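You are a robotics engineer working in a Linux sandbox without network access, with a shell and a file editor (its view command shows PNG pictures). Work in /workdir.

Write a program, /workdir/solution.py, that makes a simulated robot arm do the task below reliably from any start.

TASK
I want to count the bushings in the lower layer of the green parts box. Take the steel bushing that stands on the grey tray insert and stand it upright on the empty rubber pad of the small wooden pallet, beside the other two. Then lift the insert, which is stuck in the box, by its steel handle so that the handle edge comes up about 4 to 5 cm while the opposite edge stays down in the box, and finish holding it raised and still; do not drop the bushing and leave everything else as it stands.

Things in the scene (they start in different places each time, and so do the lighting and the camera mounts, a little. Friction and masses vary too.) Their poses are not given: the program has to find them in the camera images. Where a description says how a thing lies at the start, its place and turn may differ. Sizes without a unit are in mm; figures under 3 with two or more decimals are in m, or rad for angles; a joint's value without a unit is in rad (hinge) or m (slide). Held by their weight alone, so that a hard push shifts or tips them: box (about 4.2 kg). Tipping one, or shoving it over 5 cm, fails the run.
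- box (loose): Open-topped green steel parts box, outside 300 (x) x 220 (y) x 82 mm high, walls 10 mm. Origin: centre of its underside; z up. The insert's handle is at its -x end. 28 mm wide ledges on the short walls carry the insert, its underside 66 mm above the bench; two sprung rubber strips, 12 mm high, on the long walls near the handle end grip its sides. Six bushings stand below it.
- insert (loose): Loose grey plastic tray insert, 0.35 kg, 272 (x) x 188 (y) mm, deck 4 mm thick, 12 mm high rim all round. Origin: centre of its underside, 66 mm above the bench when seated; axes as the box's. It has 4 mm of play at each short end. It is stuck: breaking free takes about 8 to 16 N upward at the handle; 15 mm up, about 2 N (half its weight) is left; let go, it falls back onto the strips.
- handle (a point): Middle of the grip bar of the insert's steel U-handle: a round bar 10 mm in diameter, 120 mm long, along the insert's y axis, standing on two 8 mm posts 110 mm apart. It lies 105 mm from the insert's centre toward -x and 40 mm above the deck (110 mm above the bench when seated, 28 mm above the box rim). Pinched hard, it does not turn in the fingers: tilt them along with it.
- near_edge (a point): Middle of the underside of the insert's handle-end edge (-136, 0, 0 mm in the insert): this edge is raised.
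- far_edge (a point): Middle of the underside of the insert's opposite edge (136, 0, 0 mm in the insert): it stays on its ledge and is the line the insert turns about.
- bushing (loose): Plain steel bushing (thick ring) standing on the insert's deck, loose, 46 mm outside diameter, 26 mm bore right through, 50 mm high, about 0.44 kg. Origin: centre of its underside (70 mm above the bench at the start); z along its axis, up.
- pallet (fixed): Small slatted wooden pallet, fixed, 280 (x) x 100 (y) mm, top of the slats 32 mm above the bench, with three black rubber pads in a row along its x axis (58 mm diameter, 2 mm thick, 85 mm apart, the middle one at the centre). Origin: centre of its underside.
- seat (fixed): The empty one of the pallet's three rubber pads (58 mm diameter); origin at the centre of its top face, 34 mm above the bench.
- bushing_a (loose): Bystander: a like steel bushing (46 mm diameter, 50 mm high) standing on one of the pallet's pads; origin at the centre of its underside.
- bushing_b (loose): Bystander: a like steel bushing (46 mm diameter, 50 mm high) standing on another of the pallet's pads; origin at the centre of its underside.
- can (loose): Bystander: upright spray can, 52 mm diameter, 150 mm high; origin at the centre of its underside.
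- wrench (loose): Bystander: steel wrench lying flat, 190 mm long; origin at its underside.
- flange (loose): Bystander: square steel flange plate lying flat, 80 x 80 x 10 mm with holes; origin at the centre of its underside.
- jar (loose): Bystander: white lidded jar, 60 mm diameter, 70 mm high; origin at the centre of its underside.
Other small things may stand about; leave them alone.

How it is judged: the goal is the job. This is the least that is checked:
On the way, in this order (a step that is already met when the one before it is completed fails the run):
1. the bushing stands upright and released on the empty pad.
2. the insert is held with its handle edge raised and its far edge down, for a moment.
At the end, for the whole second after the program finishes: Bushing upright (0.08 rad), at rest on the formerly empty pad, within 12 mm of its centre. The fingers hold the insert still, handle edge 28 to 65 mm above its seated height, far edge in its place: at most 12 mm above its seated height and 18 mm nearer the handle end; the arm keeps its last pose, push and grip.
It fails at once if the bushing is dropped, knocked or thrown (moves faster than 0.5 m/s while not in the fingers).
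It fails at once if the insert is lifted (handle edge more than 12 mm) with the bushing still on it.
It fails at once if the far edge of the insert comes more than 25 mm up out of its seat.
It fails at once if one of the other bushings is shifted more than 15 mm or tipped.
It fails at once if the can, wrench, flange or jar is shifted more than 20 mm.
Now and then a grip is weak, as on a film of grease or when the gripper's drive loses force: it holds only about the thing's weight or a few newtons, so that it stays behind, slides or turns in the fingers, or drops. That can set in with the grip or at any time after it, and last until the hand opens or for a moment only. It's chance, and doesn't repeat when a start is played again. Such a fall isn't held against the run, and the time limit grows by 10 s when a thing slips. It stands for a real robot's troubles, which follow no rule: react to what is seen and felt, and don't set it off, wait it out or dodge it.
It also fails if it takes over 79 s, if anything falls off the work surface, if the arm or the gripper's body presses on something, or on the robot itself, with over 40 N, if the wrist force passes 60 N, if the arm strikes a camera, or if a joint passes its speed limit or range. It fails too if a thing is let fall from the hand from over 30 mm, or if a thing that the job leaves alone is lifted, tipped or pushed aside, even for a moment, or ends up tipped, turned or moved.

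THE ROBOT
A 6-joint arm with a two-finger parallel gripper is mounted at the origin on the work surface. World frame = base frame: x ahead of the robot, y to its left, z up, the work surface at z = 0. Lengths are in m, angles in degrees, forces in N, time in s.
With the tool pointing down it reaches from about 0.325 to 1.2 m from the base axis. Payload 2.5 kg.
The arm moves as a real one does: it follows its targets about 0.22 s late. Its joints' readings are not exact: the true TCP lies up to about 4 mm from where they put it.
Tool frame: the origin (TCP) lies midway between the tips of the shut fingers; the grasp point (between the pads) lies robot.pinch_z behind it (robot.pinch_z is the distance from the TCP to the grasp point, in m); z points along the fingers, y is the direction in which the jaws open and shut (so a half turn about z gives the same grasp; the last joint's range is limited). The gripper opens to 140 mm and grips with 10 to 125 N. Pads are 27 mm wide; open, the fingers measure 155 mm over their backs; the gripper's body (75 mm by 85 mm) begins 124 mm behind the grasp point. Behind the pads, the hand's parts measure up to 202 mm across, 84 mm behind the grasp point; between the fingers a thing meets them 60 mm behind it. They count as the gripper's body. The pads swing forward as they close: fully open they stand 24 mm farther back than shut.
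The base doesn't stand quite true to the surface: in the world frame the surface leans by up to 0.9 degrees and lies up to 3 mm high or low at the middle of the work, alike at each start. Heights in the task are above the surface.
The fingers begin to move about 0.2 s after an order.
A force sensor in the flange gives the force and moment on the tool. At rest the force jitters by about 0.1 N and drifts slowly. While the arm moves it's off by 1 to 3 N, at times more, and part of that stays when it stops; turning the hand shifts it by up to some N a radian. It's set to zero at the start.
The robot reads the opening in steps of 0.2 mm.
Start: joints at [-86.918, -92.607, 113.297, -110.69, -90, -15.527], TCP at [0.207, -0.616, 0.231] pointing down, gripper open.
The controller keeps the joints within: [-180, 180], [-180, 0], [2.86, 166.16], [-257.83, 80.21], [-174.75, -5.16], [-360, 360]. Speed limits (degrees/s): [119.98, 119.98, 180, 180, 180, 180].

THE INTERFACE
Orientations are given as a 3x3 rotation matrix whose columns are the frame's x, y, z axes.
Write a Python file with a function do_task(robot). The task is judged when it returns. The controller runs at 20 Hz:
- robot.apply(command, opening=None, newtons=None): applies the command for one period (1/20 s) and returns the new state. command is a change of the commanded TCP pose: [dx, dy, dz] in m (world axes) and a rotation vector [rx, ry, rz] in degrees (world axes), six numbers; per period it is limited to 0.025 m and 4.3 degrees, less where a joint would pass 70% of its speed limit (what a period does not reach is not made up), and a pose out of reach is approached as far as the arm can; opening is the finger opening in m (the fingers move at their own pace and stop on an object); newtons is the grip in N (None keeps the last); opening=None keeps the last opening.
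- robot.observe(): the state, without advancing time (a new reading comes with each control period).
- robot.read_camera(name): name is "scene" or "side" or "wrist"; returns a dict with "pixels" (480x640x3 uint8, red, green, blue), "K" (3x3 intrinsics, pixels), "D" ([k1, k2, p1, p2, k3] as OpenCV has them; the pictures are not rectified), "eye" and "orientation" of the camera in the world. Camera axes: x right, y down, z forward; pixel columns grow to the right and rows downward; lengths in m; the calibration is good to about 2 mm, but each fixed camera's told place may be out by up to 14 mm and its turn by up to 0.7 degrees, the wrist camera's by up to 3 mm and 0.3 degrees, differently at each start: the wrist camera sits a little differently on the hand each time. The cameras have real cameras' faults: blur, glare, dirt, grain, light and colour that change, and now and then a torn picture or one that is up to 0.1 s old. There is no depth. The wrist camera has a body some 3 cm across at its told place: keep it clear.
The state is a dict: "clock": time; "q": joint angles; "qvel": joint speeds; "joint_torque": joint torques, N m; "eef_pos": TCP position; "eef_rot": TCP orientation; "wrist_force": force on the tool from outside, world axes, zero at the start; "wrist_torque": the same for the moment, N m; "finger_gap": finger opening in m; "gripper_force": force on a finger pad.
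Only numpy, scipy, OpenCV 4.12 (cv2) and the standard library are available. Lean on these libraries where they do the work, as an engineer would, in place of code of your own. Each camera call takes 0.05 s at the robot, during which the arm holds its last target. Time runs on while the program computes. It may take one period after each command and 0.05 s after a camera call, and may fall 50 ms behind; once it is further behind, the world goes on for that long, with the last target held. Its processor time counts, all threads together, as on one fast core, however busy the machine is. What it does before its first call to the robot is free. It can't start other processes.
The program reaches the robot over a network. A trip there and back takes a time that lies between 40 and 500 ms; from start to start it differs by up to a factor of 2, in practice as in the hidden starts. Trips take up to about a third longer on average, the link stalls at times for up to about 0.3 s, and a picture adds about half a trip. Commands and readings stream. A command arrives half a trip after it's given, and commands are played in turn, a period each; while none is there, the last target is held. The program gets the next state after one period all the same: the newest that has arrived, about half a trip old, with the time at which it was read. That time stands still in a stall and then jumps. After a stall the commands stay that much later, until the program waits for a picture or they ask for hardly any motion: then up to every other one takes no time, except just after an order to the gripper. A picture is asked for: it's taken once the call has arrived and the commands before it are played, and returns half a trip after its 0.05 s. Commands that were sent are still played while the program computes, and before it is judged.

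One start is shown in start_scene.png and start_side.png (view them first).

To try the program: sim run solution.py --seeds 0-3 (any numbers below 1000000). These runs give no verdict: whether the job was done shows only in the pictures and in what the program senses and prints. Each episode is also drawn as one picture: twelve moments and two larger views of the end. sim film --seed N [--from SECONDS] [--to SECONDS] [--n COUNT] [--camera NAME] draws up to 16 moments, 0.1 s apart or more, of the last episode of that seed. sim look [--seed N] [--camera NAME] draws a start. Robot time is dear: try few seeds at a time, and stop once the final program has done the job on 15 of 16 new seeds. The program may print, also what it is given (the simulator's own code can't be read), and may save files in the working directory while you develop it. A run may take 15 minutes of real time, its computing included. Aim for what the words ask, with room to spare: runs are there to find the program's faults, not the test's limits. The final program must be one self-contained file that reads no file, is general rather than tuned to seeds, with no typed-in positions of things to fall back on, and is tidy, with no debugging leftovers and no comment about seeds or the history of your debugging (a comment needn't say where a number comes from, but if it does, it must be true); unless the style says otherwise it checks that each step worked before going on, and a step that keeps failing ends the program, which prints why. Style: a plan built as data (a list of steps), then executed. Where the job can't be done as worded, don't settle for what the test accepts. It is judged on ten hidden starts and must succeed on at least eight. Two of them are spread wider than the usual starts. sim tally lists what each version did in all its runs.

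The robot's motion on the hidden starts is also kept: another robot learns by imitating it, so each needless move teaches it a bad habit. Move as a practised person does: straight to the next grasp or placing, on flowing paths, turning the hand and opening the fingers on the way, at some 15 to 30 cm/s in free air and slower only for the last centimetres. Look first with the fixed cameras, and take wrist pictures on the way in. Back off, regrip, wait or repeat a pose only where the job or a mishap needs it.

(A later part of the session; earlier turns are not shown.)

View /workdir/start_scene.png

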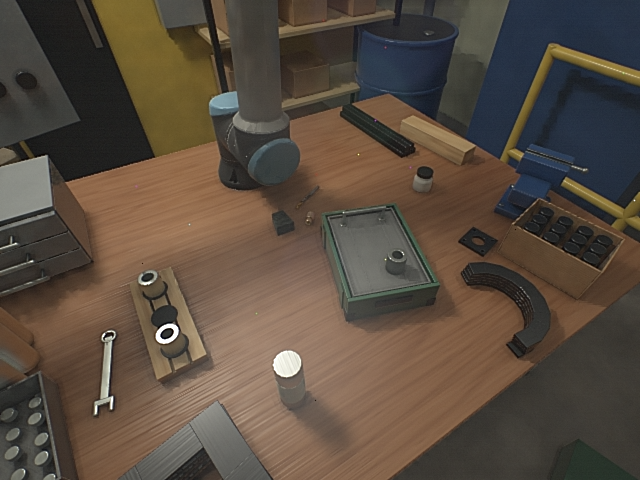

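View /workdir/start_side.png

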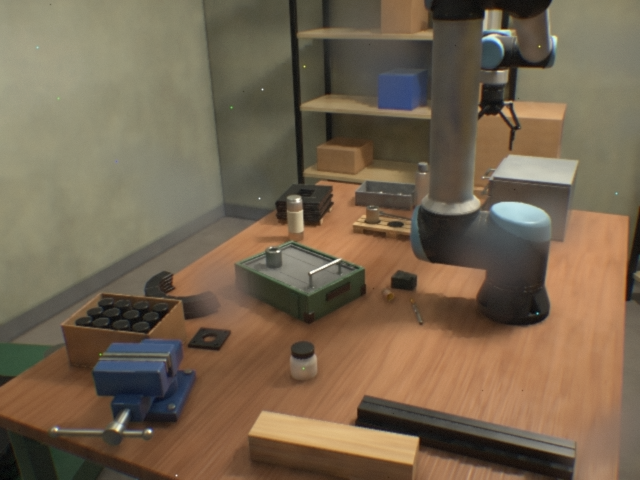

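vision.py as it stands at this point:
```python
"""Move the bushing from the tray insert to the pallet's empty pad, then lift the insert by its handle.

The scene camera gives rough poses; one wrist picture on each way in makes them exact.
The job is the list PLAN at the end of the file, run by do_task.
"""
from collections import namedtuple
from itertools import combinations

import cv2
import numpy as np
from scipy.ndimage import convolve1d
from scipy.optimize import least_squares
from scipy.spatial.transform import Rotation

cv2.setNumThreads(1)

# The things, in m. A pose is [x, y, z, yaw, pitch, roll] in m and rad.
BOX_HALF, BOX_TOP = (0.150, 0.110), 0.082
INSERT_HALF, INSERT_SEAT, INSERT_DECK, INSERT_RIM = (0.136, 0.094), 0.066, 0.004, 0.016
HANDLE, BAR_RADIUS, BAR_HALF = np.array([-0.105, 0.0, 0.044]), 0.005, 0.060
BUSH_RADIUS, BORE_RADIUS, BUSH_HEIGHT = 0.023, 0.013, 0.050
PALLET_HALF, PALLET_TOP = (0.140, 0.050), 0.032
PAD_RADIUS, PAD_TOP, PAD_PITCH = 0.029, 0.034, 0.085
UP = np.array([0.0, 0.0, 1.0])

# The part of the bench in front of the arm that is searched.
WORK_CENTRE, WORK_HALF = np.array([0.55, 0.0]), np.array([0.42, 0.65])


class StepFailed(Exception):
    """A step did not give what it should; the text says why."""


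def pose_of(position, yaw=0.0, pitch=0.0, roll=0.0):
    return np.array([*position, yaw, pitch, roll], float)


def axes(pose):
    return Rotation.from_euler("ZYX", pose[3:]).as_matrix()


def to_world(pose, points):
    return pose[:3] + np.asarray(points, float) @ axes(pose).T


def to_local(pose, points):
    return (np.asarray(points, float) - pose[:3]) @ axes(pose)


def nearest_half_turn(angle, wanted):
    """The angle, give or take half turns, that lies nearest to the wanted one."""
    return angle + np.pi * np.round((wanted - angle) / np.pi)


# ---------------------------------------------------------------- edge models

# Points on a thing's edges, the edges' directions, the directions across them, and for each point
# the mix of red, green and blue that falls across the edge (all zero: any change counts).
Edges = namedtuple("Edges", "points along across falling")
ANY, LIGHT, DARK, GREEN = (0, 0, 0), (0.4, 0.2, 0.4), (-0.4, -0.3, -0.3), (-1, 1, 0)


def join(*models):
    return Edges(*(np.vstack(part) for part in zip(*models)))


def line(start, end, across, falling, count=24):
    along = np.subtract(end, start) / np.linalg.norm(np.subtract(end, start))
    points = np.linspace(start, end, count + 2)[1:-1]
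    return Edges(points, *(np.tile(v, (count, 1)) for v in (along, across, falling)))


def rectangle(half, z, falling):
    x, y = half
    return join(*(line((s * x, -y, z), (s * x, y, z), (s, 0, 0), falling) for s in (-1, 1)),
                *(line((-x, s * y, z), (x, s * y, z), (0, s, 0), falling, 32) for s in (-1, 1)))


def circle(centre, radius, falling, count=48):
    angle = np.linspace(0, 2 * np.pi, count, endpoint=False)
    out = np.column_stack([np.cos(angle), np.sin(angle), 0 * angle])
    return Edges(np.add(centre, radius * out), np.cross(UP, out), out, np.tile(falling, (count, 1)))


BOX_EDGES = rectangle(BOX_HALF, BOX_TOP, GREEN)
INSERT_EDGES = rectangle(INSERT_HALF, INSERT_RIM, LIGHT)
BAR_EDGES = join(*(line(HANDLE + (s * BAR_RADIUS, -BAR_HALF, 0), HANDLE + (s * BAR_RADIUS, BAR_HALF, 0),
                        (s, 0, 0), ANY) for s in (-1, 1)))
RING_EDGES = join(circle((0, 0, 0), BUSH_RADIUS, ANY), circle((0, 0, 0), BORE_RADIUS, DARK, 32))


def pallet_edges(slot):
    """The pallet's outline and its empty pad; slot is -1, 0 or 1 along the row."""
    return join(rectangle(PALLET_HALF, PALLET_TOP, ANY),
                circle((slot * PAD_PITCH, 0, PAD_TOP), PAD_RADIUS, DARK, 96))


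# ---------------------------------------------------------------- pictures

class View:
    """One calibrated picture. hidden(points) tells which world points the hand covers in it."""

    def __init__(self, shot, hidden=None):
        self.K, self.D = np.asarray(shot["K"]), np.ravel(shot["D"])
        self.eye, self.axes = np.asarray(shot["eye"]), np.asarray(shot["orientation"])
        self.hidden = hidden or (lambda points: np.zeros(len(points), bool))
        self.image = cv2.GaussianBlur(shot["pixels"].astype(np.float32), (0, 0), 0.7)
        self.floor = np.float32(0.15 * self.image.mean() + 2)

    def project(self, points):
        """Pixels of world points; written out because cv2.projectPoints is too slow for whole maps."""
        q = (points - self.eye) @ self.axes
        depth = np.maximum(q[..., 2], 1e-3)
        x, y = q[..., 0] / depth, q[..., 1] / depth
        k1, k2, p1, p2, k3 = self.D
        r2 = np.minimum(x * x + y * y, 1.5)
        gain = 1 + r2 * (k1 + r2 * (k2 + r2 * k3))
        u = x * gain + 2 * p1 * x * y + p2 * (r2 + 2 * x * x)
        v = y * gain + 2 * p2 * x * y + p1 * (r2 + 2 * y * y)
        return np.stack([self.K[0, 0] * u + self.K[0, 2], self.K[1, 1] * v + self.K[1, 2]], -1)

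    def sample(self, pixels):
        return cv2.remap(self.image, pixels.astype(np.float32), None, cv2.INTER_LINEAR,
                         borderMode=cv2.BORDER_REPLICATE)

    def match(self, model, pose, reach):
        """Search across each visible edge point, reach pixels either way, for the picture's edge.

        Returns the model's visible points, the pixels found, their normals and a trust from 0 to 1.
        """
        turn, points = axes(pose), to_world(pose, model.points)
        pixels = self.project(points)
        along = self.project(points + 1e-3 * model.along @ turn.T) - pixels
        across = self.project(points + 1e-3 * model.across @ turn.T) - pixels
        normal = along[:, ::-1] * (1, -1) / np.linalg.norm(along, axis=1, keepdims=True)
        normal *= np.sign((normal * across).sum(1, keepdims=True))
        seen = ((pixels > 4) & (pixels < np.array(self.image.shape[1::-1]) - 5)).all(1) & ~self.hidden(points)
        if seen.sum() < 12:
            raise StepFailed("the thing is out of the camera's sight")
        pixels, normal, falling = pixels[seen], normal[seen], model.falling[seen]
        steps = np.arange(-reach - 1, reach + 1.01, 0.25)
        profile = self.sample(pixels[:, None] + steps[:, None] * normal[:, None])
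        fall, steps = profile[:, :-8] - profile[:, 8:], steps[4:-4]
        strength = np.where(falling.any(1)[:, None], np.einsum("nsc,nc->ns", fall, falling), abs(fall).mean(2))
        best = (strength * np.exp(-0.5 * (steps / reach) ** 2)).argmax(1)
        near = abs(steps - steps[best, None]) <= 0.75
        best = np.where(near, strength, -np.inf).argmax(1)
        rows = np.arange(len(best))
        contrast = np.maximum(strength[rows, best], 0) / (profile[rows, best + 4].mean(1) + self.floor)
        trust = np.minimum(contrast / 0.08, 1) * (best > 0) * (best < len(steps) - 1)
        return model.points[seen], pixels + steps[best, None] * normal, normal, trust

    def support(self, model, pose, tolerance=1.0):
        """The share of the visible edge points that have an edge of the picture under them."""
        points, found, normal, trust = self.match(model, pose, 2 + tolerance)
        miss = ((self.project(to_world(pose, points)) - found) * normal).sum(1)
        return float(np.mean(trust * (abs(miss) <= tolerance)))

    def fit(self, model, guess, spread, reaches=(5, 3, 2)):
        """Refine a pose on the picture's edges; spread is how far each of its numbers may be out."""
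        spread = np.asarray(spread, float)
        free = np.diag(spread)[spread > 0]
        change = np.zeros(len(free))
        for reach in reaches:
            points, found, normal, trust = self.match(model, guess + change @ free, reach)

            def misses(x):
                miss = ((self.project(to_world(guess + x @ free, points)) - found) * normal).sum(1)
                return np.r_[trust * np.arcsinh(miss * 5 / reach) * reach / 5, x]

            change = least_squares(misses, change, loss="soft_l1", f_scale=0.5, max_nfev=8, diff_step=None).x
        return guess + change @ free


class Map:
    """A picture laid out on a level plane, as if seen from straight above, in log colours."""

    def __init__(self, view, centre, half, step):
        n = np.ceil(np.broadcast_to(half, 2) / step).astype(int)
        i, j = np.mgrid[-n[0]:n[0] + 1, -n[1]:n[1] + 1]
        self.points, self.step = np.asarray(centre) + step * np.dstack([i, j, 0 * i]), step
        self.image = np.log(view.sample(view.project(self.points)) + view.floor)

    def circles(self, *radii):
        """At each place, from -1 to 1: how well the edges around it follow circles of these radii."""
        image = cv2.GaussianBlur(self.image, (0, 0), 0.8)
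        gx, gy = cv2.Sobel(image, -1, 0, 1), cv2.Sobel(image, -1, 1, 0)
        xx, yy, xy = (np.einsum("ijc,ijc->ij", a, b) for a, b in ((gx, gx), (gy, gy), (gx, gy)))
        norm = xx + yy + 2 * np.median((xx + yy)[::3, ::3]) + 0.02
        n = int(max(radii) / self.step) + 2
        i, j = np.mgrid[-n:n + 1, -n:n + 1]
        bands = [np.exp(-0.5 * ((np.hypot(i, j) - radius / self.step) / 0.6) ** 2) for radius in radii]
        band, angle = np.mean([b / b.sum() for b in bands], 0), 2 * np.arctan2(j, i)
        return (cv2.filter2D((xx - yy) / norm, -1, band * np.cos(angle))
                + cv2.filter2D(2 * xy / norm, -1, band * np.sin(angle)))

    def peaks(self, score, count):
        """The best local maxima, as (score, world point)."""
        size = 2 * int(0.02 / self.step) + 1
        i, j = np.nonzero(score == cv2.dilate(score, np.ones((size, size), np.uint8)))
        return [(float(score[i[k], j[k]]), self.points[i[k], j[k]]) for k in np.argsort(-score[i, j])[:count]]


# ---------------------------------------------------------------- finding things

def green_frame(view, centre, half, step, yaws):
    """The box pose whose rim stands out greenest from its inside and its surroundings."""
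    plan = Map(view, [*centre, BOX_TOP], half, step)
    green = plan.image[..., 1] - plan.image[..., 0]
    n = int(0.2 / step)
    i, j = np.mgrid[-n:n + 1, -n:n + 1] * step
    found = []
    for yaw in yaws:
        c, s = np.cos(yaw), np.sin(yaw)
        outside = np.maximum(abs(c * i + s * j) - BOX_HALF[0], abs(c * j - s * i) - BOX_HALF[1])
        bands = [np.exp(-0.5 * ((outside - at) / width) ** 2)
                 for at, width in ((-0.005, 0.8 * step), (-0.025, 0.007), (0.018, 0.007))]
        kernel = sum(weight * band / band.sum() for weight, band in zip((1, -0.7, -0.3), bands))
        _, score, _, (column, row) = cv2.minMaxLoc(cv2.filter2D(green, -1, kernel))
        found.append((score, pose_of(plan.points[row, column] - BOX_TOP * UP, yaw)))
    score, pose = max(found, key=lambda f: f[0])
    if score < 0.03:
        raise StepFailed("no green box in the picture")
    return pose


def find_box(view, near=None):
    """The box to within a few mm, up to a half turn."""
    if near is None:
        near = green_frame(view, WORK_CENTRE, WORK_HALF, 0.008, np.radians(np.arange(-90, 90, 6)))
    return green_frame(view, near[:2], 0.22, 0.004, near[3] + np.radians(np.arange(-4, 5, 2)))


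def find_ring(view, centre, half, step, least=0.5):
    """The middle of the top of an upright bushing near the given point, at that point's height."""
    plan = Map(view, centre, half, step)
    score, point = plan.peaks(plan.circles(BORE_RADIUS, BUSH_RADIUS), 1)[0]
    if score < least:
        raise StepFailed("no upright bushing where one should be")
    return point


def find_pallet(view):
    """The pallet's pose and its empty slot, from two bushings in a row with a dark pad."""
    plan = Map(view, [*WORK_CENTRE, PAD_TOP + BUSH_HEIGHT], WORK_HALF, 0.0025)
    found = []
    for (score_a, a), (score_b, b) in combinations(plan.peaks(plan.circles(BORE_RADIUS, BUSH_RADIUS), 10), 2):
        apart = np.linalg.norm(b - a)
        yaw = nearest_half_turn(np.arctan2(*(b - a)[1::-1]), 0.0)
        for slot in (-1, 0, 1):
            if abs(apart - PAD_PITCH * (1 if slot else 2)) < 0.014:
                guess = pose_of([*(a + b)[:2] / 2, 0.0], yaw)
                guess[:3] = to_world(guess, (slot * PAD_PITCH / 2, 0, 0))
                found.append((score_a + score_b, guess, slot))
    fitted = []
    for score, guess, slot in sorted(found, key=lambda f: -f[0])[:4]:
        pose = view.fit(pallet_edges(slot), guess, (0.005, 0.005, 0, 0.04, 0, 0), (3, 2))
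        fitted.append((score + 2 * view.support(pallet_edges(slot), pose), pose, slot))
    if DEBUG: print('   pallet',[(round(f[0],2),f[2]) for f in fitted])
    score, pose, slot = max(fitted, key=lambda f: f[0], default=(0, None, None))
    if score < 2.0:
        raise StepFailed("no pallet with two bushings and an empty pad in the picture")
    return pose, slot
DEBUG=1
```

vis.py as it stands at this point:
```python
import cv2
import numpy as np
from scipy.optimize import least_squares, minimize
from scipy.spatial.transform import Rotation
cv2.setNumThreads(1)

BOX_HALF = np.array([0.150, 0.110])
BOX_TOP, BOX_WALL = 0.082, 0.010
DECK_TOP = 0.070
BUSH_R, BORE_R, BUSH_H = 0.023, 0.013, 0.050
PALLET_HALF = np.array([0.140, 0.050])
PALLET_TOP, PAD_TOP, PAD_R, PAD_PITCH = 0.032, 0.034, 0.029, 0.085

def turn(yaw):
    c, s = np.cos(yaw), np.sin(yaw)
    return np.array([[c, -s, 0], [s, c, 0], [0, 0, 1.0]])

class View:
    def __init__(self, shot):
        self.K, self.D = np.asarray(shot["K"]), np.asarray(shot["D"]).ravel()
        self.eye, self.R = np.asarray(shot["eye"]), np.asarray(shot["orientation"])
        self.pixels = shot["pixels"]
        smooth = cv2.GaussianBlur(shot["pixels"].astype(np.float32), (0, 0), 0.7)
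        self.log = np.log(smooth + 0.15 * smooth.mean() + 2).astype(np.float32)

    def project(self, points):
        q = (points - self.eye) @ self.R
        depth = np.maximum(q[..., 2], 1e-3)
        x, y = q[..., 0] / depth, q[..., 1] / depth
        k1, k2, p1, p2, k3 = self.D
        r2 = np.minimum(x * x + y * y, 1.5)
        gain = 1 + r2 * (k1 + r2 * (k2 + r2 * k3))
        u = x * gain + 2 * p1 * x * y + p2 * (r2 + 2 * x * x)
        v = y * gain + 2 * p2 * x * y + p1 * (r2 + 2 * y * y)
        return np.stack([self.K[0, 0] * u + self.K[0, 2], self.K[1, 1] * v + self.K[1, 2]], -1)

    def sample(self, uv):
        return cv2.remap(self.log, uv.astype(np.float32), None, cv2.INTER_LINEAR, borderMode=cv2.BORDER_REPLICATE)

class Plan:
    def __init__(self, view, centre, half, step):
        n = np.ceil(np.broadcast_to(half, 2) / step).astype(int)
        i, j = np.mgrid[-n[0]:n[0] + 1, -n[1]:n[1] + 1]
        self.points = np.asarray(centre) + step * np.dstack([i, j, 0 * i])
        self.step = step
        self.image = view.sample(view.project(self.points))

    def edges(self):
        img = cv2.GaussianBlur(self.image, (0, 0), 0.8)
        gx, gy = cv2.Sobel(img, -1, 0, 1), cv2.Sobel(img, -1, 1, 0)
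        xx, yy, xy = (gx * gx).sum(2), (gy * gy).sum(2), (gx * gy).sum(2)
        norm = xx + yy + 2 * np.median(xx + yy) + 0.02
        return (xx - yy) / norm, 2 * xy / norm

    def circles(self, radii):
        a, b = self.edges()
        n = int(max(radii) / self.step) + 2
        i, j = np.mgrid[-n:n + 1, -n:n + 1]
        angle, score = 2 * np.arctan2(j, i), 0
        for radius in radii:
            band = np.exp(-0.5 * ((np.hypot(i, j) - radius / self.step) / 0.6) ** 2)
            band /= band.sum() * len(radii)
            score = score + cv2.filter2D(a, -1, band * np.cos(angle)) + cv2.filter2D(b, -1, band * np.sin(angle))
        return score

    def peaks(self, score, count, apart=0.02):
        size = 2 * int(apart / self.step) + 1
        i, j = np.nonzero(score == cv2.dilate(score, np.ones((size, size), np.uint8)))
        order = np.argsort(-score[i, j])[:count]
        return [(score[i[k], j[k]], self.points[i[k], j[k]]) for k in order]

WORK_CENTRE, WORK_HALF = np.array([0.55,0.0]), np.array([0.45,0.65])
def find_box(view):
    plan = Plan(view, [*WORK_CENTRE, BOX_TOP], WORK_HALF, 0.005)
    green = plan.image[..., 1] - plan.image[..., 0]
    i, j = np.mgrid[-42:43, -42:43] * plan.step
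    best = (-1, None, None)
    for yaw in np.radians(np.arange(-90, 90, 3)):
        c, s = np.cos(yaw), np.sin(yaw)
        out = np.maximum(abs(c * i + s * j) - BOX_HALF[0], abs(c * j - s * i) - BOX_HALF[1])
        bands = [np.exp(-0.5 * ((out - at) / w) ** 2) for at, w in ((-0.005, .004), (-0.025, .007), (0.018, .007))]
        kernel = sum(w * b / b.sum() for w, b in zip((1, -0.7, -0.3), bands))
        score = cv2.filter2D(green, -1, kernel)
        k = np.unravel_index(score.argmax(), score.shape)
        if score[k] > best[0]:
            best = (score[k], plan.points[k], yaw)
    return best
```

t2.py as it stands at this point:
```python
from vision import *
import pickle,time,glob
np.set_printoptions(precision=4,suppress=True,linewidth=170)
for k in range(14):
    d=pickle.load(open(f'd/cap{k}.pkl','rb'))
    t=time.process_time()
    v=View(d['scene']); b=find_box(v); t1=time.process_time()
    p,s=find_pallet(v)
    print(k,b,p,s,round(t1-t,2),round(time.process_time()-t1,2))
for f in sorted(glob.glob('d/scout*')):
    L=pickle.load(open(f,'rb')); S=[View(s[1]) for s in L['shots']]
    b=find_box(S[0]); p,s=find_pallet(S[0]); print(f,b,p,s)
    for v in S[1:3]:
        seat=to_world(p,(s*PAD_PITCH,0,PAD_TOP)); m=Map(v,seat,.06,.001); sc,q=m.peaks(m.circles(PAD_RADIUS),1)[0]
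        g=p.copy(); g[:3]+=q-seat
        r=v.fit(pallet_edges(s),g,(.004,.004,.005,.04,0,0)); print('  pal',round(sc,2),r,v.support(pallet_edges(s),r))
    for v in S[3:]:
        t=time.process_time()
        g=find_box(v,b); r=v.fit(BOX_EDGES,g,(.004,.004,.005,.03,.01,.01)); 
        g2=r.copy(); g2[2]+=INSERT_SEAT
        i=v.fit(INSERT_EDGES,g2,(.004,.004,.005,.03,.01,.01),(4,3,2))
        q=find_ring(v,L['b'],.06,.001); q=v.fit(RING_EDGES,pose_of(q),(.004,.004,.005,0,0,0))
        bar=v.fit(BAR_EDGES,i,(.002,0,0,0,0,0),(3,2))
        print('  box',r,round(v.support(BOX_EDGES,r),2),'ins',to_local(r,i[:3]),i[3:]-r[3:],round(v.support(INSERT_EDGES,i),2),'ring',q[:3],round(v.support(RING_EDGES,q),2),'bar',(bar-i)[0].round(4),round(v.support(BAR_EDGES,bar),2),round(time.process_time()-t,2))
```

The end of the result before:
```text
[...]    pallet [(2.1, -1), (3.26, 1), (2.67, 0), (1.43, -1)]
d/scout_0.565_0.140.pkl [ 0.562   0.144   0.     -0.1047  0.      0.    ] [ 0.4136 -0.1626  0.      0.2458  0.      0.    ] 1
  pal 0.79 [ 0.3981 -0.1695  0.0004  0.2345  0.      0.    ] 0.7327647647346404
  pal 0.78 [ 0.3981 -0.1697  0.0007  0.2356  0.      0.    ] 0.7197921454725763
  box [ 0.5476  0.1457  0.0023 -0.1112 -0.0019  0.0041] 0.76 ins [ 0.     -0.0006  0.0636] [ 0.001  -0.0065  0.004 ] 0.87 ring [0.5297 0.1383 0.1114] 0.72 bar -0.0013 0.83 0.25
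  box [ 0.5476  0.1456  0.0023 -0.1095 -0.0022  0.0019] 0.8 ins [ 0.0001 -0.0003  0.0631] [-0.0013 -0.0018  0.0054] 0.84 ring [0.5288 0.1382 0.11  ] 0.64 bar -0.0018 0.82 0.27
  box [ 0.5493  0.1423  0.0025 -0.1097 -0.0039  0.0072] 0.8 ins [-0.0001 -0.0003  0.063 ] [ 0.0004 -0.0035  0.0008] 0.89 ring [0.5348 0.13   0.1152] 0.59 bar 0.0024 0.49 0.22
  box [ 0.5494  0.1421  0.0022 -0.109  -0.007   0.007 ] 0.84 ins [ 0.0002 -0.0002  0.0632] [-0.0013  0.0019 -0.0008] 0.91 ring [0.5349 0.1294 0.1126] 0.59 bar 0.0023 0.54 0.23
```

```bash
cd /workdir; python3 - <<'E'
s=open('vision.py').read()
s=s.replace("0.066, 0.004, 0.016","0.066, 0.004, 0.012")
s=s.replace('''    return Rotation.from_euler("ZYX", pose[3:]).as_matrix()''','''    yaw, pitch, roll = (cv2.Rodrigues(turn)[0] for turn in np.diag(pose[:2:-1])[::-1])
    return yaw @ pitch @ roll''')
s=s.replace(", diff_step=None","")
a=s.index('class Map:'); b=s.index('    def peaks')
s=s[:a]+'''class Map:
    """A picture laid out on a level plane, as if seen from straight above, in log colours."""

    def __init__(self, view, centre, half, step):
        n = np.ceil(np.broadcast_to(half, 2) / step).astype(int)
        i, j = np.mgrid[-n[0]:n[0] + 1, -n[1]:n[1] + 1]
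        self.points, self.step = np.asarray(centre) + step * np.dstack([i, j, 0 * i]), step
        pixels = view.project(self.points)
        self.image = np.log(view.sample(pixels) + view.floor)
        self.seen = view.sees(self.points, pixels)

    def match(self, model, yaw=0.0):
        """At each place, from -1 to 1: how well the map's edges line up with a flat model put there."""
        image = cv2.GaussianBlur(self.image, (0, 0), 0.8)
        gx, gy = cv2.Sobel(image, -1, 0, 1), cv2.Sobel(image, -1, 1, 0)
        xx, yy, xy = (np.einsum("ijc,ijc->ij", a, b) for a, b in ((gx, gx), (gy, gy), (gx, gy)))
        weight = self.seen / (xx + yy + 2 * np.median((xx + yy)[::3, ::3]) + 0.02)
        cells = np.round(to_world(pose_of((0, 0, 0), yaw), model.points)[:, :2] / self.step).astype(int)
        angle = 2 * (np.arctan2(model.across[:, 1], model.across[:, 0]) + yaw)
        n, score = abs(cells).max(0) + 2, 0
        for field, votes in ((xx - yy, np.cos(angle)), (2 * xy, np.sin(angle))):
            kernel = np.zeros(2 * n + 1, np.float32)
            np.add.at(kernel, tuple((cells + n).T), votes / len(votes))
            score = score + cv2.filter2D(field * weight, -1, cv2.GaussianBlur(kernel, (3, 3), 0.5),
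                                         borderType=cv2.BORDER_CONSTANT)
        return score

'''+s[b:]
s=s.replace("plan.circles(BORE_RADIUS, BUSH_RADIUS)","plan.match(RING_EDGES)")
s=s.replace("self.hidden = hidden or (lambda points: np.zeros(len(points), bool))","self.hidden = hidden")
s=s.replace('''    def match(self, model, pose, reach):''','''    def sees(self, points, pixels):
        inside = ((pixels > 4) & (pixels < np.array(self.image.shape[1::-1]) - 5)).all(-1)
        return inside & ~self.hidden(points) if self.hidden else inside

    def match(self, model, pose, reach):''')
s=s.replace("seen = ((pixels > 4) & (pixels < np.array(self.image.shape[1::-1]) - 5)).all(1) & ~self.hidden(points)","seen = self.sees(points, pixels)")
a=s.index('def green_frame'); b=s.index('def find_ring')
s=s[:a]+'''def green_frames(view, centre, half, step, yaws, count):
    """The box poses whose rims stand out greenest from their insides and surroundings."""
    plan = Map(view, [*centre, BOX_TOP], half, step)
    green = plan.image[..., 1] - plan.image[..., 0]
    green[~plan.seen] = np.median(green)
    n = int(0.2 / step)
    i, j = np.mgrid[-n:n + 1, -n:n + 1] * step
    scores = []
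    for yaw in yaws:
        c, s = np.cos(yaw), np.sin(yaw)
        outside = np.maximum(abs(c * i + s * j) - BOX_HALF[0], abs(c * j - s * i) - BOX_HALF[1])
        bands = [np.exp(-0.5 * ((outside - at) / width) ** 2)
                 for at, width in ((-0.005, 0.8 * step), (-0.025, 0.007), (0.018, 0.007))]
        kernel = sum(weight * band / band.sum() for weight, band in zip((1, -0.6, -0.4), bands))
        scores.append(cv2.filter2D(green, -1, kernel, borderType=cv2.BORDER_REPLICATE))
    best_yaw = np.asarray(yaws)[np.argmax(scores, 0)]
    return [pose_of([*plan.points[cell][:2], 0.0], best_yaw[cell])
            for cell in plan.peaks(np.max(scores, 0), count, apart=0.08)]


def fit_box(view, near, height_spread):
    """The box's pose near a rough one, and how well the picture bears it out."""
    guess = green_frames(view, near[:2], 0.21, 0.004, near[3] + np.radians(np.arange(-4, 5, 2)), 1)[0]
    box = view.fit(BOX_EDGES, guess, (0.004, 0.004, height_spread, 0.03, 0, 0))
    return view.support(BOX_EDGES, box, 1.5), box


def find_box(view):
    """The box anywhere on the bench, up to a half turn."""
    rough = green_frames(view, WORK_CENTRE, WORK_HALF, 0.008, np.radians(np.arange(-90, 90, 6)), 3)
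    for near in rough:
        support, box = fit_box(view, near, 0)
        if DEBUG: print('   box', round(support,2), box)
        if support > 0.4:
            return box
    raise StepFailed("no green box in the picture")


'''+s[b:]
a=s.index('    def peaks'); b=s.index('# ---------------------------------------------------------------- finding')
s=s[:a]+'''    def peaks(self, score, count, apart=0.02):
        """The cells of the best local maxima."""
        size = 2 * int(apart / self.step) + 1
        i, j = np.nonzero(score == cv2.dilate(score, np.ones((size, size), np.uint8)))
        return [(i[k], j[k]) for k in np.argsort(-score[i, j])[:count]]

    def find(self, model, count=1, yaw=0.0):
        """The best places for a flat model, as (score, world point)."""
        score = self.match(model, yaw)
        return [(float(score[cell]), self.points[cell]) for cell in self.peaks(score, count)]


'''+s[b:]
s=s.replace('''    plan = Map(view, centre, half, step)
    score, point = plan.peaks(plan.match(RING_EDGES), 1)[0]''','''    score, point = Map(view, centre, half, step).find(RING_EDGES)[0]''')
s=s.replace("plan.peaks(plan.match(RING_EDGES), 10)","plan.find(RING_EDGES, 10)")
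open('vision.py','w').write(s)
E
cat > t2.py <<'E'
from vision import *
import pickle,time,glob
np.set_printoptions(precision=4,suppress=True,linewidth=170)
p=np.array([0,0,0,.3,.2,.5]); print(abs(axes(p)-Rotation.from_euler('ZYX',p[3:]).as_matrix()).max())
for k in range(14):
  for n in ('scene','scene2'):
    d=pickle.load(open(f'd/cap{k}.pkl','rb'))
    t=time.process_time()
    v=View(d[n]); b=find_box(v); t1=time.process_time()
    p,s=find_pallet(v)
    print(k,p,s,round(t1-t,2),round(time.process_time()-t1,2), Map(v,b[:3]+.12*UP,.14,.002).find(RING_EDGES)[0][0])
E
OMP_NUM_THREADS=1 python3 t2.py | paste - - -
```

```text
1.1102230246251565e-16	   box 0.52 [ 0.5178  0.1382  0.     -0.337   0.      0.    ]	   pallet [(2.43, -1), (3.15, 1), (2.06, -1), (1.8, 1)]
0 [ 0.4258 -0.2385  0.     -0.1627  0.      0.    ] 1 0.21 0.26 0.8899372816085815	   box 0.42 [ 0.5285  0.1347  0.     -0.3459  0.      0.    ]	   pallet [(2.36, -1), (3.16, 1), (1.92, -1), (2.03, 1)]
0 [ 0.4257 -0.2382  0.     -0.166   0.      0.    ] 1 0.15 0.25 0.7549399733543396	   box 0.98 [0.5261 0.2226 0.     0.3202 0.     0.    ]	   pallet [(2.18, -1), (3.27, 1), (1.77, -1), (1.78, 1)]
1 [ 0.4286 -0.2866  0.     -0.0215  0.      0.    ] 1 0.21 0.29 0.9564042687416077	   box 0.98 [0.5261 0.2227 0.     0.3201 0.     0.    ]	   pallet [(2.2, -1), (3.29, 1), (1.61, 0), (1.68, -1)]
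1 [ 0.4287 -0.2865  0.     -0.0223  0.      0.    ] 1 0.17 0.26 0.9560966491699219	   box 0.94 [ 0.5788  0.0467  0.     -0.1447  0.      0.    ]	   pallet [(3.33, -1), (2.36, 1), (1.79, 0), (1.84, 0)]
2 [ 0.4948 -0.1846  0.      0.1737  0.      0.    ] -1 0.16 0.21 0.9231884479522705	   box 0.94 [ 0.5784  0.0467  0.     -0.1451  0.      0.    ]	   pallet [(3.24, -1), (2.33, 1), (1.93, 0), (1.93, 0)]
2 [ 0.4947 -0.1849  0.      0.1733  0.      0.    ] -1 0.13 0.25 0.9245595932006836	   box 0.99 [ 0.5624  0.1288  0.     -0.284   0.      0.    ]	   pallet [(3.44, 0), (1.85, -1), (1.87, 1), (2.06, -1)]
3 [ 0.5328 -0.2503  0.      0.0655  0.      0.    ] 0 0.15 0.25 0.7824002504348755	   box 0.98 [ 0.5625  0.1289  0.     -0.2833  0.      0.    ]	   pallet [(3.46, 0), (1.9, -1), (1.83, 1), (2.07, -1)]
3 [ 0.5328 -0.2503  0.      0.066   0.      0.    ] 0 0.13 0.24 0.7772164940834045	   box 0.79 [ 0.4785  0.2198  0.     -0.2817  0.      0.    ]	   pallet [(3.27, 0), (1.89, 0)]
4 [ 0.3967 -0.2823  0.     -0.0631  0.      0.    ] 0 0.17 0.18 0.6921858191490173	   box 0.81 [ 0.4785  0.2199  0.     -0.2813  0.      0.    ]	   pallet [(3.28, 0), (1.88, 0)]
4 [ 0.3966 -0.2823  0.     -0.0631  0.      0.    ] 0 0.16 0.16 0.7047936916351318	   box 0.82 [0.5793 0.0117 0.     0.0702 0.     0.    ]	   pallet [(3.27, -1), (2.47, 1), (1.9, -1), (1.75, 1)]
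5 [ 0.423  -0.2701  0.      0.2319  0.      0.    ] -1 0.13 0.2 0.644455075263977	   box 0.83 [0.5794 0.0119 0.     0.0689 0.     0.    ]	   pallet [(3.2, -1), (2.48, 1), (2.36, -1), (1.82, 1)]
5 [ 0.423  -0.2701  0.      0.2335  0.      0.    ] -1 0.13 0.23 0.6593270897865295	   box 0.98 [ 0.5628  0.1101  0.     -0.0754  0.      0.    ]	   pallet [(2.28, -1), (3.49, 1), (1.54, 0)]
6 [ 0.4122 -0.2589  0.      0.1526  0.      0.    ] 1 0.14 0.22 0.8716872930526733	   box 0.98 [ 0.5626  0.1102  0.     -0.0746  0.      0.    ]	   pallet [(2.29, -1), (3.47, 1)]
6 [ 0.4121 -0.2589  0.      0.1521  0.      0.    ] 1 0.18 0.2 0.8722068071365356	   box 0.87 [ 0.5347  0.083   0.     -0.2005  0.      0.    ]	   pallet [(3.34, 0), (2.18, -1), (1.74, 1), (1.49, 0)]
7 [ 0.4554 -0.1505  0.      0.0159  0.      0.    ] 0 0.19 0.29 0.8516364693641663	   box 0.85 [ 0.5345  0.0829  0.     -0.1992  0.      0.    ]	   pallet [(3.29, 0), (2.16, -1), (1.71, 1), (1.46, 0)]
7 [ 0.4553 -0.1504  0.      0.0162  0.      0.    ] 0 0.17 0.29 0.8526488542556763	   box 0.88 [0.5522 0.1372 0.     0.2066 0.     0.    ]	   pallet [(3.45, -1), (2.44, 1), (1.93, -1), (1.69, 1)]
8 [ 0.5081 -0.2518  0.      0.1431  0.      0.    ] -1 0.18 0.22 0.8667407035827637	   box 0.9 [0.5522 0.1369 0.     0.2053 0.     0.    ]	   pallet [(3.45, -1), (2.48, 1), (1.93, 0), (1.95, -1)]
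8 [ 0.5082 -0.2518  0.      0.1425  0.      0.    ] -1 0.13 0.3 0.909417986869812	   box 0.79 [0.5792 0.0692 0.     0.1982 0.     0.    ]	   pallet [(2.97, -1), (2.13, 1)]
9 [ 0.4064 -0.3191  0.     -0.0409  0.      0.    ] -1 0.19 0.2 0.8629832863807678	   box 0.81 [0.5791 0.0694 0.     0.197  0.     0.    ]	   pallet [(2.97, -1), (2.17, 1)]
9 [ 0.4065 -0.3192  0.     -0.0385  0.      0.    ] -1 0.2 0.22 0.8588275909423828	   box 0.9 [ 0.5502  0.1802  0.     -0.2394  0.      0.    ]	   pallet [(3.36, -1), (2.48, 1), (1.93, -1), (1.52, 1)]
10 [ 0.4645 -0.2566  0.      0.2094  0.      0.    ] -1 0.19 0.31 0.9398490190505981	   box 0.9 [ 0.5502  0.1802  0.     -0.2392  0.      0.    ]	   pallet [(3.42, -1), (2.49, 1), (1.94, -1), (1.59, 1)]
10 [ 0.4644 -0.2565  0.      0.2102  0.      0.    ] -1 0.19 0.25 0.939508855342865	   box 0.96 [ 0.5385  0.0585  0.     -0.3223  0.      0.    ]	   pallet [(3.48, 0), (1.74, -1), (1.55, 1)]
11 [ 0.4039 -0.3946  0.      0.1499  0.      0.    ] 0 0.14 0.2 0.9233964681625366	   box 0.94 [ 0.5387  0.0586  0.     -0.3216  0.      0.    ]	   pallet [(3.47, 0)]
11 [ 0.4039 -0.3946  0.      0.1504  0.      0.    ] 0 0.15 0.14 0.927186131477356	   box 0.97 [ 0.5767  0.13    0.     -0.1657  0.      0.    ]	   pallet [(3.39, -1), (2.36, 1), (2.15, -1), (2.23, 1)]
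12 [ 0.5039 -0.3451  0.     -0.0499  0.      0.    ] -1 0.17 0.25 0.9389065504074097	   box 0.96 [ 0.5768  0.13    0.     -0.1678  0.      0.    ]	   pallet [(3.37, -1), (2.36, 1), (2.14, -1), (2.22, 1)]
12 [ 0.5039 -0.3451  0.     -0.0493  0.      0.    ] -1 0.17 0.32 0.9373683929443359	   box 0.91 [ 0.5125  0.2597  0.     -0.2208  0.      0.    ]	   pallet [(2.42, -1), (3.36, 1), (1.66, -1), (1.3, 1)]
13 [ 0.4191 -0.3809  0.     -0.0253  0.      0.    ] 1 0.18 0.24 0.8159041404724121	   box 0.89 [ 0.5124  0.2599  0.     -0.2198  0.      0.    ]	   pallet [(2.41, -1), (3.34, 1), (1.7, -1), (1.3, 1)]
13 [ 0.4191 -0.3809  0.     -0.0253  0.      0.    ] 1 0.14 0.21 0.8142246007919312
```

```bash
cd /workdir; python3 - <<'E'
s=open('vision.py').read()
a=s.index('def fit_box'); b=s.index('def find_pallet')
s=s[:a]+'''def fit_box(view, near, height_spread=0.0):
    """The box's pose, given a rough one."""
    guess = green_frames(view, near[:2], 0.21, 0.004, near[3] + np.radians(np.arange(-4, 5, 2)), 1)[0]
    return view.fit(BOX_EDGES, guess, (0.004, 0.004, height_spread, 0.03, 0, 0))


def find_box(view):
    """The box anywhere on the bench, up to a half turn, and the top of the bushing that stands in it."""
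    for near in green_frames(view, WORK_CENTRE, WORK_HALF, 0.008, np.radians(np.arange(-90, 90, 6)), 3):
        box = fit_box(view, near)
        tops = Map(view, box[:3] + (INSERT_SEAT + INSERT_DECK + BUSH_HEIGHT) * UP, 0.17, 0.002)
        for score, top in tops.find(RING_EDGES, 3):
            inside = (abs(to_local(box, top)[:2]) < INSERT_HALF).all()
            if inside and score > 0.48 and view.support(BOX_EDGES, box, 1.5) > 0.25:
                return box, top
    raise StepFailed("no green box with a bushing on its insert in the picture")


def fit_insert(view, box):
    """The seated insert's exact pose from a close picture, given the box's rough one."""
    guess = fit_box(view, box, 0.005)
    guess[2] += INSERT_SEAT
    insert = view.fit(INSERT_EDGES, guess, (0.004, 0.004, 0.004, 0.03, 0.003, 0.003), (5, 3, 2))
    dbg('insert', insert, guess, view.support(INSERT_EDGES, insert))
    if view.support(INSERT_EDGES, insert) < 0.5:
        raise StepFailed("the insert's rim does not show clearly")
    return insert


def fit_ring(view, near, half):
    """The middle of the top of an upright bushing near the given point, at that point's height."""
    score, top = Map(view, near, half + BUSH_RADIUS, 0.001).find(RING_EDGES)[0]
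    dbg('ring', score, top-near)
    if score < 0.4:
        raise StepFailed("no upright bushing where one should be")
    return view.fit(RING_EDGES, pose_of(top), (0.003, 0.003, 0, 0, 0, 0), (3, 2))[:3]


def fit_seat(view, pallet, slot):
    """The middle of the empty pad's top and the pallet's turn from a close picture, given rough ones."""
    model, pad = pallet_edges(slot), (slot * PAD_PITCH, 0, PAD_TOP)
    around_pad = model._replace(points=model.points - pad)
    score, seat = Map(view, to_world(pallet, pad), (0.26, 0.14), 0.0015).find(around_pad, yaw=pallet[3])[0]
    fitted = view.fit(around_pad, pose_of(seat, pallet[3]), (0.003, 0.003, 0.004, 0.03, 0, 0), (4, 3, 2))
    dbg('seat', score, fitted, fitted[:3]-to_world(pallet,pad), view.support(around_pad, fitted))
    if view.support(around_pad, fitted) < 0.4:
        raise StepFailed("the empty pad does not show clearly")
    return fitted


'''+s[b:]
s=s.replace("    if DEBUG: print('   pallet',[(round(f[0],2),f[2]) for f in fitted])\n","").replace("DEBUG=1\n","")
open('vision.py','w').write(s)
E
cat > motion.py <<'E'


# ---------------------------------------------------------------- the arm

PERIOD = 0.05
FAST, NEAR, SLOW, TOUCH = 0.28, 0.14, 0.06, 0.012   # m/s
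TURN_RATE = np.radians(70)                          # rad/s
INNER_REACH = 0.36


def hand(position, yaw, pitch=0.0, roll=0.0):
    """A pose of the hand, with pitch and roll counted from pointing straight down."""
    return pose_of(position, yaw, pitch, np.pi + roll)


def arc(start, end, height, bend=0.07):
    """Poses that go up from start, across at the height and down to end, with rounded corners."""
    across = np.linalg.norm((end - start)[:2])
    share = min(bend / max(across, 1e-6), 0.5)
    t, poses = np.linspace(0, 1, 9)[:, None], []
    for foot, other in ((start, end), (end, start)):
        corner = foot.copy()
        corner[2] = max(height, foot[2])
        level = corner + share * (other - foot)
        level[2] = max(height, foot[2])
        rise = corner.copy()
        rise[2] = max(foot[2], corner[2] - bend)
        poses.append(np.vstack([foot, (1 - t) ** 2 * rise + 2 * t * (1 - t) * corner + t ** 2 * level]))
    return [*poses[0], *poses[1][::-1]]


class Arm:
    """Streams smooth paths to the robot and keeps the commanded pose and the newest state."""

    def __init__(self, robot):
        self.robot, self.state = robot, robot.observe()
        self.pose = self.measured(hand((0, 0, 0), 0.0))
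        self.mount = None

    def measured(self, like=None):
        """The pose the joints report, with its angles near those of the commanded one."""
        like = self.pose if like is None else like
        angles = Rotation.from_matrix(self.state["eef_rot"]).as_euler("ZYX")
        return np.r_[self.state["eef_pos"], angles + 2 * np.pi * np.round((like[3:] - angles) / (2 * np.pi))]

    @property
    def gap(self):
        return self.state["finger_gap"]

    def send(self, pose, opening=None, newtons=None):
        turn = Rotation.from_matrix(axes(pose) @ axes(self.pose).T).as_rotvec(degrees=True)
        self.state = self.robot.apply(np.r_[pose[:3] - self.pose[:3], turn], opening, newtons)
        self.pose = pose

    def path(self, legs, ease):
        """One pose per period through legs of (pose or list of poses, speed), eased over some periods."""
        poses, times = [self.pose], [0.0]
        for targets, speed in legs:
            for target in np.atleast_2d(targets):
                step = target - poses[-1]
                times.append(times[-1] + max(np.linalg.norm(step[:3]) / speed,
                                             np.linalg.norm(step[3:]) / TURN_RATE, 1e-6))
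                poses.append(target)
        clock = np.arange(-(ease // 2), np.ceil(times[-1] / PERIOD) + ease // 2 + 1) * PERIOD
        path = np.column_stack([np.interp(clock, times, values) for values in np.transpose(poses)])
        radius = np.linalg.norm(path[:, :2], axis=1)
        path[:, :2] *= np.maximum(min(INNER_REACH, radius[0], radius[-1]) / radius, 1)[:, None]
        window = np.hanning(ease + 2)[1:-1]
        return convolve1d(path, window / window.sum(), axis=0, mode="nearest")[1:]

    def move(self, *legs, opening=None, clear_above=-np.inf, until=None, ease=7):
        """Follow the legs, setting the opening once above a height. True if until() cut it short."""
        for pose in self.path(legs, ease):
            if opening is not None and pose[2] > clear_above:
                self.send(pose, opening)
                opening = None
            else:
                self.send(pose)
            if until and until():
                return True
        return False

    def hold(self, seconds, until=None):
        """Stay still for a time. True if until() cut it short."""
        for _ in range(round(seconds / PERIOD)):
            self.send(self.pose)
            if until and until():
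                return True
        return False

    def grip(self, width, newtons):
        """Close the fingers. True if they stop on something about this wide."""
        self.send(self.pose, 0.0, newtons)
        gaps = [self.gap]

        def stopped():
            gaps.append(self.gap)
            return self.gap < gaps[0] - 0.004 and np.ptp(gaps[-3:]) < 0.0005 and self.state["gripper_force"] > 1

        self.hold(2.0, lambda: stopped() or self.gap < 0.002)
        return abs(self.gap - width) < 0.005

    def open(self, opening, clear):
        """Open the fingers. True once they are wider than clear."""
        self.send(self.pose, opening)
        return self.hold(2.0, lambda: self.gap > clear)

    def learn_mount(self):
        """Note where the wrist camera sits on the hand; the arm must be at rest."""
        shot = self.robot.read_camera("wrist")
        self.mount = to_local(self.pose, shot["eye"]), axes(self.pose).T @ shot["orientation"]

    def wrist_view(self, holding=False):
        """A wrist picture and the hand's pose at the moment it was taken."""
        shot = self.robot.read_camera("wrist")
        self.state = self.robot.observe()
        eye, turn = self.mount[0], shot["orientation"] @ self.mount[1].T
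        pose = pose_of(shot["eye"] - turn @ eye, *Rotation.from_matrix(turn).as_euler("ZYX"))
        half_gap = self.gap / 2

        def hidden(points):
            rays, covered = to_local(pose, points) - eye, False
            for x in (-0.02, 0.0, 0.02):
                share = (x - eye[0]) / np.minimum(rays[..., 0], -1e-6)
                y, z = abs(eye[1] + share * rays[..., 1]), eye[2] + share * rays[..., 2]
                beside = (y > half_gap - 0.004) & (y < half_gap + 0.014 - 1.2 * np.minimum(z + 0.035, 0))
                covered = covered | (z < 0.004) & (beside | (z < -0.085))
            for z in (-0.035, -0.02, -0.005, 0.01, 0.025) if holding else ():
                spot = eye[:2] + (z - eye[2]) / rays[..., 2:] * rays[..., :2]
                covered = covered | (np.linalg.norm(spot, axis=-1) < BUSH_RADIUS + 0.004)
            return covered

        return View(shot, hidden), pose


# ---------------------------------------------------------------- the steps

BUSH_OPENING, BUSH_GRIP, BUSH_DEPTH = 0.078, 35.0, 0.034   # the fingertips reach this far below its top
BAR_OPENING, BAR_GRIP, BAR_DEPTH = 0.040, 80.0, 0.020      # and this far below the bar's middle
CARRY_HEIGHT = 0.185    # of the fingertips, so that the bushing clears the tallest thing about
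LIFT = 0.045            # of the insert's handle edge


class Job:
    """What is known about the scene, and the steps of the plan."""

    def __init__(self, robot):
        self.robot, self.arm = robot, Arm(robot)
        self.box = self.insert = self.pallet = self.slot = self.seat = None
        self.top = None         # middle of the bushing's top, where it was last seen standing
        self.in_hand = None     # the same point in the hand's frame while it is carried
        self.sideways = 0.0     # the wrist camera's error along the jaws' direction

    def survey(self):
        view = View(self.robot.read_camera("scene"))
        self.box, self.top = find_box(view)
        self.box[3] = nearest_half_turn(self.box[3], np.arctan2(self.box[1], self.box[0]))
        self.pallet, self.slot = find_pallet(view)
        self.arm.learn_mount()

    def go_over_bushing(self):
        over = hand(self.top + 0.06 * UP, self.box[3])
        self.arm.move((arc(self.arm.pose, over, self.arm.pose[2]), FAST), opening=BUSH_OPENING, ease=9)

    def sight_bushing(self):
        view, _ = self.arm.wrist_view()
        self.insert = fit_insert(view, self.box)
        self.top[2] = to_world(self.insert, (*to_local(self.insert, self.top)[:2], INSERT_DECK + BUSH_HEIGHT))[2]
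        self.top = fit_ring(view, self.top, 0.04)

    def grasp_bushing(self):
        grasp = hand(self.top - BUSH_DEPTH * UP, self.arm.pose[3])
        self.arm.move((raised(grasp, BUSH_DEPTH + 0.015), NEAR), (raised(grasp, 0.012), NEAR), (grasp, SLOW))
        if not self.arm.grip(2 * BUSH_RADIUS, BUSH_GRIP):
            raise StepFailed("the fingers did not close on the bushing")

    def carry_bushing(self):
        seat = to_world(self.pallet, (self.slot * PAD_PITCH, 0, PAD_TOP))
        over = hand(seat + 0.09 * UP, self.pallet[3])
        start = raised(self.arm.pose, 0.012)
        if self.arm.move((start, NEAR), (arc(start, over, CARRY_HEIGHT), FAST), until=self.bushing_gone, ease=9):
            raise StepFailed("the bushing slipped out of the fingers")

    def bushing_gone(self):
        return self.arm.gap < 2 * BUSH_RADIUS - 0.008

    def sight_seat(self):
        view, pose = self.arm.wrist_view(holding=True)
        self.seat = fit_seat(view, self.pallet, self.slot)
        view.hidden = None
        near = fit_ring(view, to_world(pose, (0, 0, -BUSH_DEPTH)), 0.01)
        self.in_hand = to_local(pose, near)
        dbg('inhand', self.in_hand, to_local(pose, view.fit(RING_EDGES, pose_of(near), (.003,.003,.01,0,0,0))[:3]))
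        self.sideways = self.in_hand[1]

    def set_down(self):
        arm = self.arm
        down = hand((0, 0, 0), self.seat[3])
        down[:3] = self.seat[:3] + BUSH_HEIGHT * UP - to_world(down, self.in_hand)
        arm.move((raised(down, 0.045), NEAR), (raised(down, 0.012), NEAR), (raised(down, 0.004), SLOW))
        arm.hold(.4)
        free = arm.state["wrist_force"][2]
        dbg('down',down)
        arm.move((raised(down, -0.008), 0.005), until=lambda: arm.state["wrist_force"][2] > free + 4, ease=3)
        arm.hold(.4)

    def release(self):
        if not self.arm.open(BUSH_OPENING, 2 * BUSH_RADIUS + 0.012):
            raise StepFailed("the fingers did not open")

    def go_over_handle(self):
        clear = raised(self.arm.pose, BUSH_DEPTH + 0.01)
        over = hand(to_world(self.insert, HANDLE) + 0.055 * UP, self.insert[3] + np.pi / 2)
        self.arm.move((clear, NEAR), (arc(clear, over, CARRY_HEIGHT), FAST),
                      opening=BAR_OPENING, clear_above=clear[2] + 0.02, ease=9)

    def sight_handle(self):
        view, _ = self.arm.wrist_view()
        self.insert = fit_insert(view, self.insert)

    def grasp_handle(self):
        grasp = hand(to_world(self.insert, HANDLE) - BAR_DEPTH * UP, self.insert[3] + np.pi / 2)
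        grasp[:3] = to_world(grasp, (0, -self.sideways, 0))
        self.arm.move((raised(grasp, BAR_DEPTH + 0.02), NEAR), (raised(grasp, 0.015), NEAR), (grasp, SLOW))
        if not self.arm.grip(2 * BAR_RADIUS, BAR_GRIP):
            raise StepFailed("the fingers did not close on the handle")

    def lift_insert(self):
        hinge = pose_of(to_world(self.insert, (INSERT_HALF[0], 0, 0)), self.insert[3])
        grasp = self.arm.pose
        reach = to_local(hinge, grasp[:3])
        tilts = np.linspace(0, np.arcsin(LIFT / (2 * INSERT_HALF[0])), 10)
        poses = [hand(to_world(hinge + (0, 0, 0, 0, tilt, 0), reach), grasp[3], roll=tilt) for tilt in tilts]
        self.arm.move((poses[:4], 0.03), (poses[4:], 0.05))
        self.arm.hold(.5)
        self.arm.wrist_view(); self.robot.read_camera('scene'); self.robot.read_camera('side')


def raised(pose, height):
    return pose + (0, 0, height, 0, 0, 0)


def do_task(robot):
    job = Job(robot)
    for n in "survey go_over_bushing sight_bushing grasp_bushing carry_bushing sight_seat set_down release go_over_handle sight_handle grasp_handle lift_insert".split():
        dbg(n, round(job.arm.state['clock'],2))
        getattr(job, n)()
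E
cat > harness.py <<'E'

import pickle, time as _t, traceback
np.set_printoptions(precision=4,suppress=True,linewidth=170)
LOG={'shots':[],'states':[],'msg':[]}
def dbg(*a):
    a=[round(float(x),3) if isinstance(x,(float,np.floating)) else x for x in a]
    print(*a); LOG['msg'].append((len(LOG['states']),' '.join(map(str,a))))
class Spy:
    def __init__(s,r): s.r=r; s.pinch_z=r.pinch_z; s.p=np.array(r.observe()['eef_pos'])
    def observe(s): return s.r.observe()
    def apply(s,c,o=None,n=None):
        st=s.r.apply(c,o,n); s.p=s.p+c[:3]; LOG['states'].append((st,s.p,o)); return st
    def read_camera(s,n):
        c=s.r.read_camera(n); LOG['shots'].append((n,c,s.r.observe(),len(LOG['states']))); return c
_do=do_task
def do_task(robot):
    try: _do(Spy(robot))
    except Exception: print(traceback.format_exc())
    e=LOG['shots'][0][1]['eye']; name='d/run_%d_%d.pkl'%(int(_t.time())%100000,abs(e[0]*1e4)%1000)
    pickle.dump(LOG,open(name,'wb')); print(name)
E
cat vision.py motion.py harness.py > dev.py; sim run dev.py --seeds 0-1
```

```text
seed 0: ran (9.85 s, 0.18 s of it while the program computed)
  peaks (forces smoothed over 0.04 s; joint_speed as a share of its limit): {'wrist_N': 9.68, 'joint_speed': 0.3}
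  printed:
    survey 0.0
    go_over_bushing 0.0
    sight_bushing 4.04
    insert [ 0.5382  0.1328  0.0692 -0.3426 -0.0002  0.0001] [ 0.5383  0.1326  0.0677 -0.3394  0.      0.    ] 0.999
    ring 0.773 [ 0.015 -0.008  0.   ]
    grasp_bushing 4.28
    carry_bushing 6.04
    sight_seat 8.24
    seat 0.415 [ 0.5218 -0.253   0.0346 -0.1658  0.      0.    ] [ 0.0122 -0.0007  0.0006] 0.813
    ring 0.357 [ 0.    -0.001  0.   ]
    Traceback (most recent call last):
      File "/workdir/dev.py", line 574, in do_task
        try: _do(Spy(robot))
             ~~~^^^^^^^^^^^^
      File "/workdir/dev.py", line 557, in do_task
        getattr(job, n)()
        ~~~~~~~~~~~~~~~^^
      File "/workdir/dev.py", line 501, in sight_seat
        near = fit_ring(view, to_world(pose, (0, 0, -BUSH_DEPTH)), 0.01)
      File "/workdir/dev.py", line 275, in fit_ring
        raise StepFailed("no upright bushing where one should be")
    program.StepFailed: no upright bushing where one should be
    
    d/run_17039_160.pkl
seed 1: ran (23.21 s, 0.22 s of it while the program computed)
  peaks (forces smoothed over 0.04 s; joint_speed as a share of its limit): {'wrist_N': 24.63, 'joint_speed': 0.33}
  printed:
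    survey 0.0
    go_over_bushing 0.0
    sight_bushing 4.47
    insert [ 0.5192  0.2345  0.0654  0.3171 -0.0001  0.    ] [0.5174 0.2342 0.0643 0.3144 0.     0.    ] 0.995
    ring 0.92 [-0.006  0.01   0.   ]
    grasp_bushing 4.77
    carry_bushing 6.56
    sight_seat 9.41
    seat 0.282 [ 0.5019 -0.2863  0.0393 -0.0186  0.      0.    ] [-0.0118  0.0021  0.0053] 0.937
    ring 0.483 [-0.002  0.003  0.   ]
    inhand [-0.0019 -0.004  -0.034 ] [-0.0031 -0.0045 -0.0316]
    set_down 9.7
    down [ 0.5037 -0.2903  0.0553 -0.0186  0.      3.1416]
    release 14.01
    go_over_handle 14.45
    sight_handle 17.25
    insert [ 0.5195  0.2268  0.0689  0.3137 -0.0001  0.0011] [0.5196 0.2267 0.0682 0.3131 0.     0.    ] 0.986
    grasp_handle 17.57
    lift_insert 19.22
    d/run_17092_223.pkl
seed 0 drawn, picture: /workdir/pics/film_19_0.png
seed 1 drawn, picture: /workdir/pics/film_19_1.png
2 run
```

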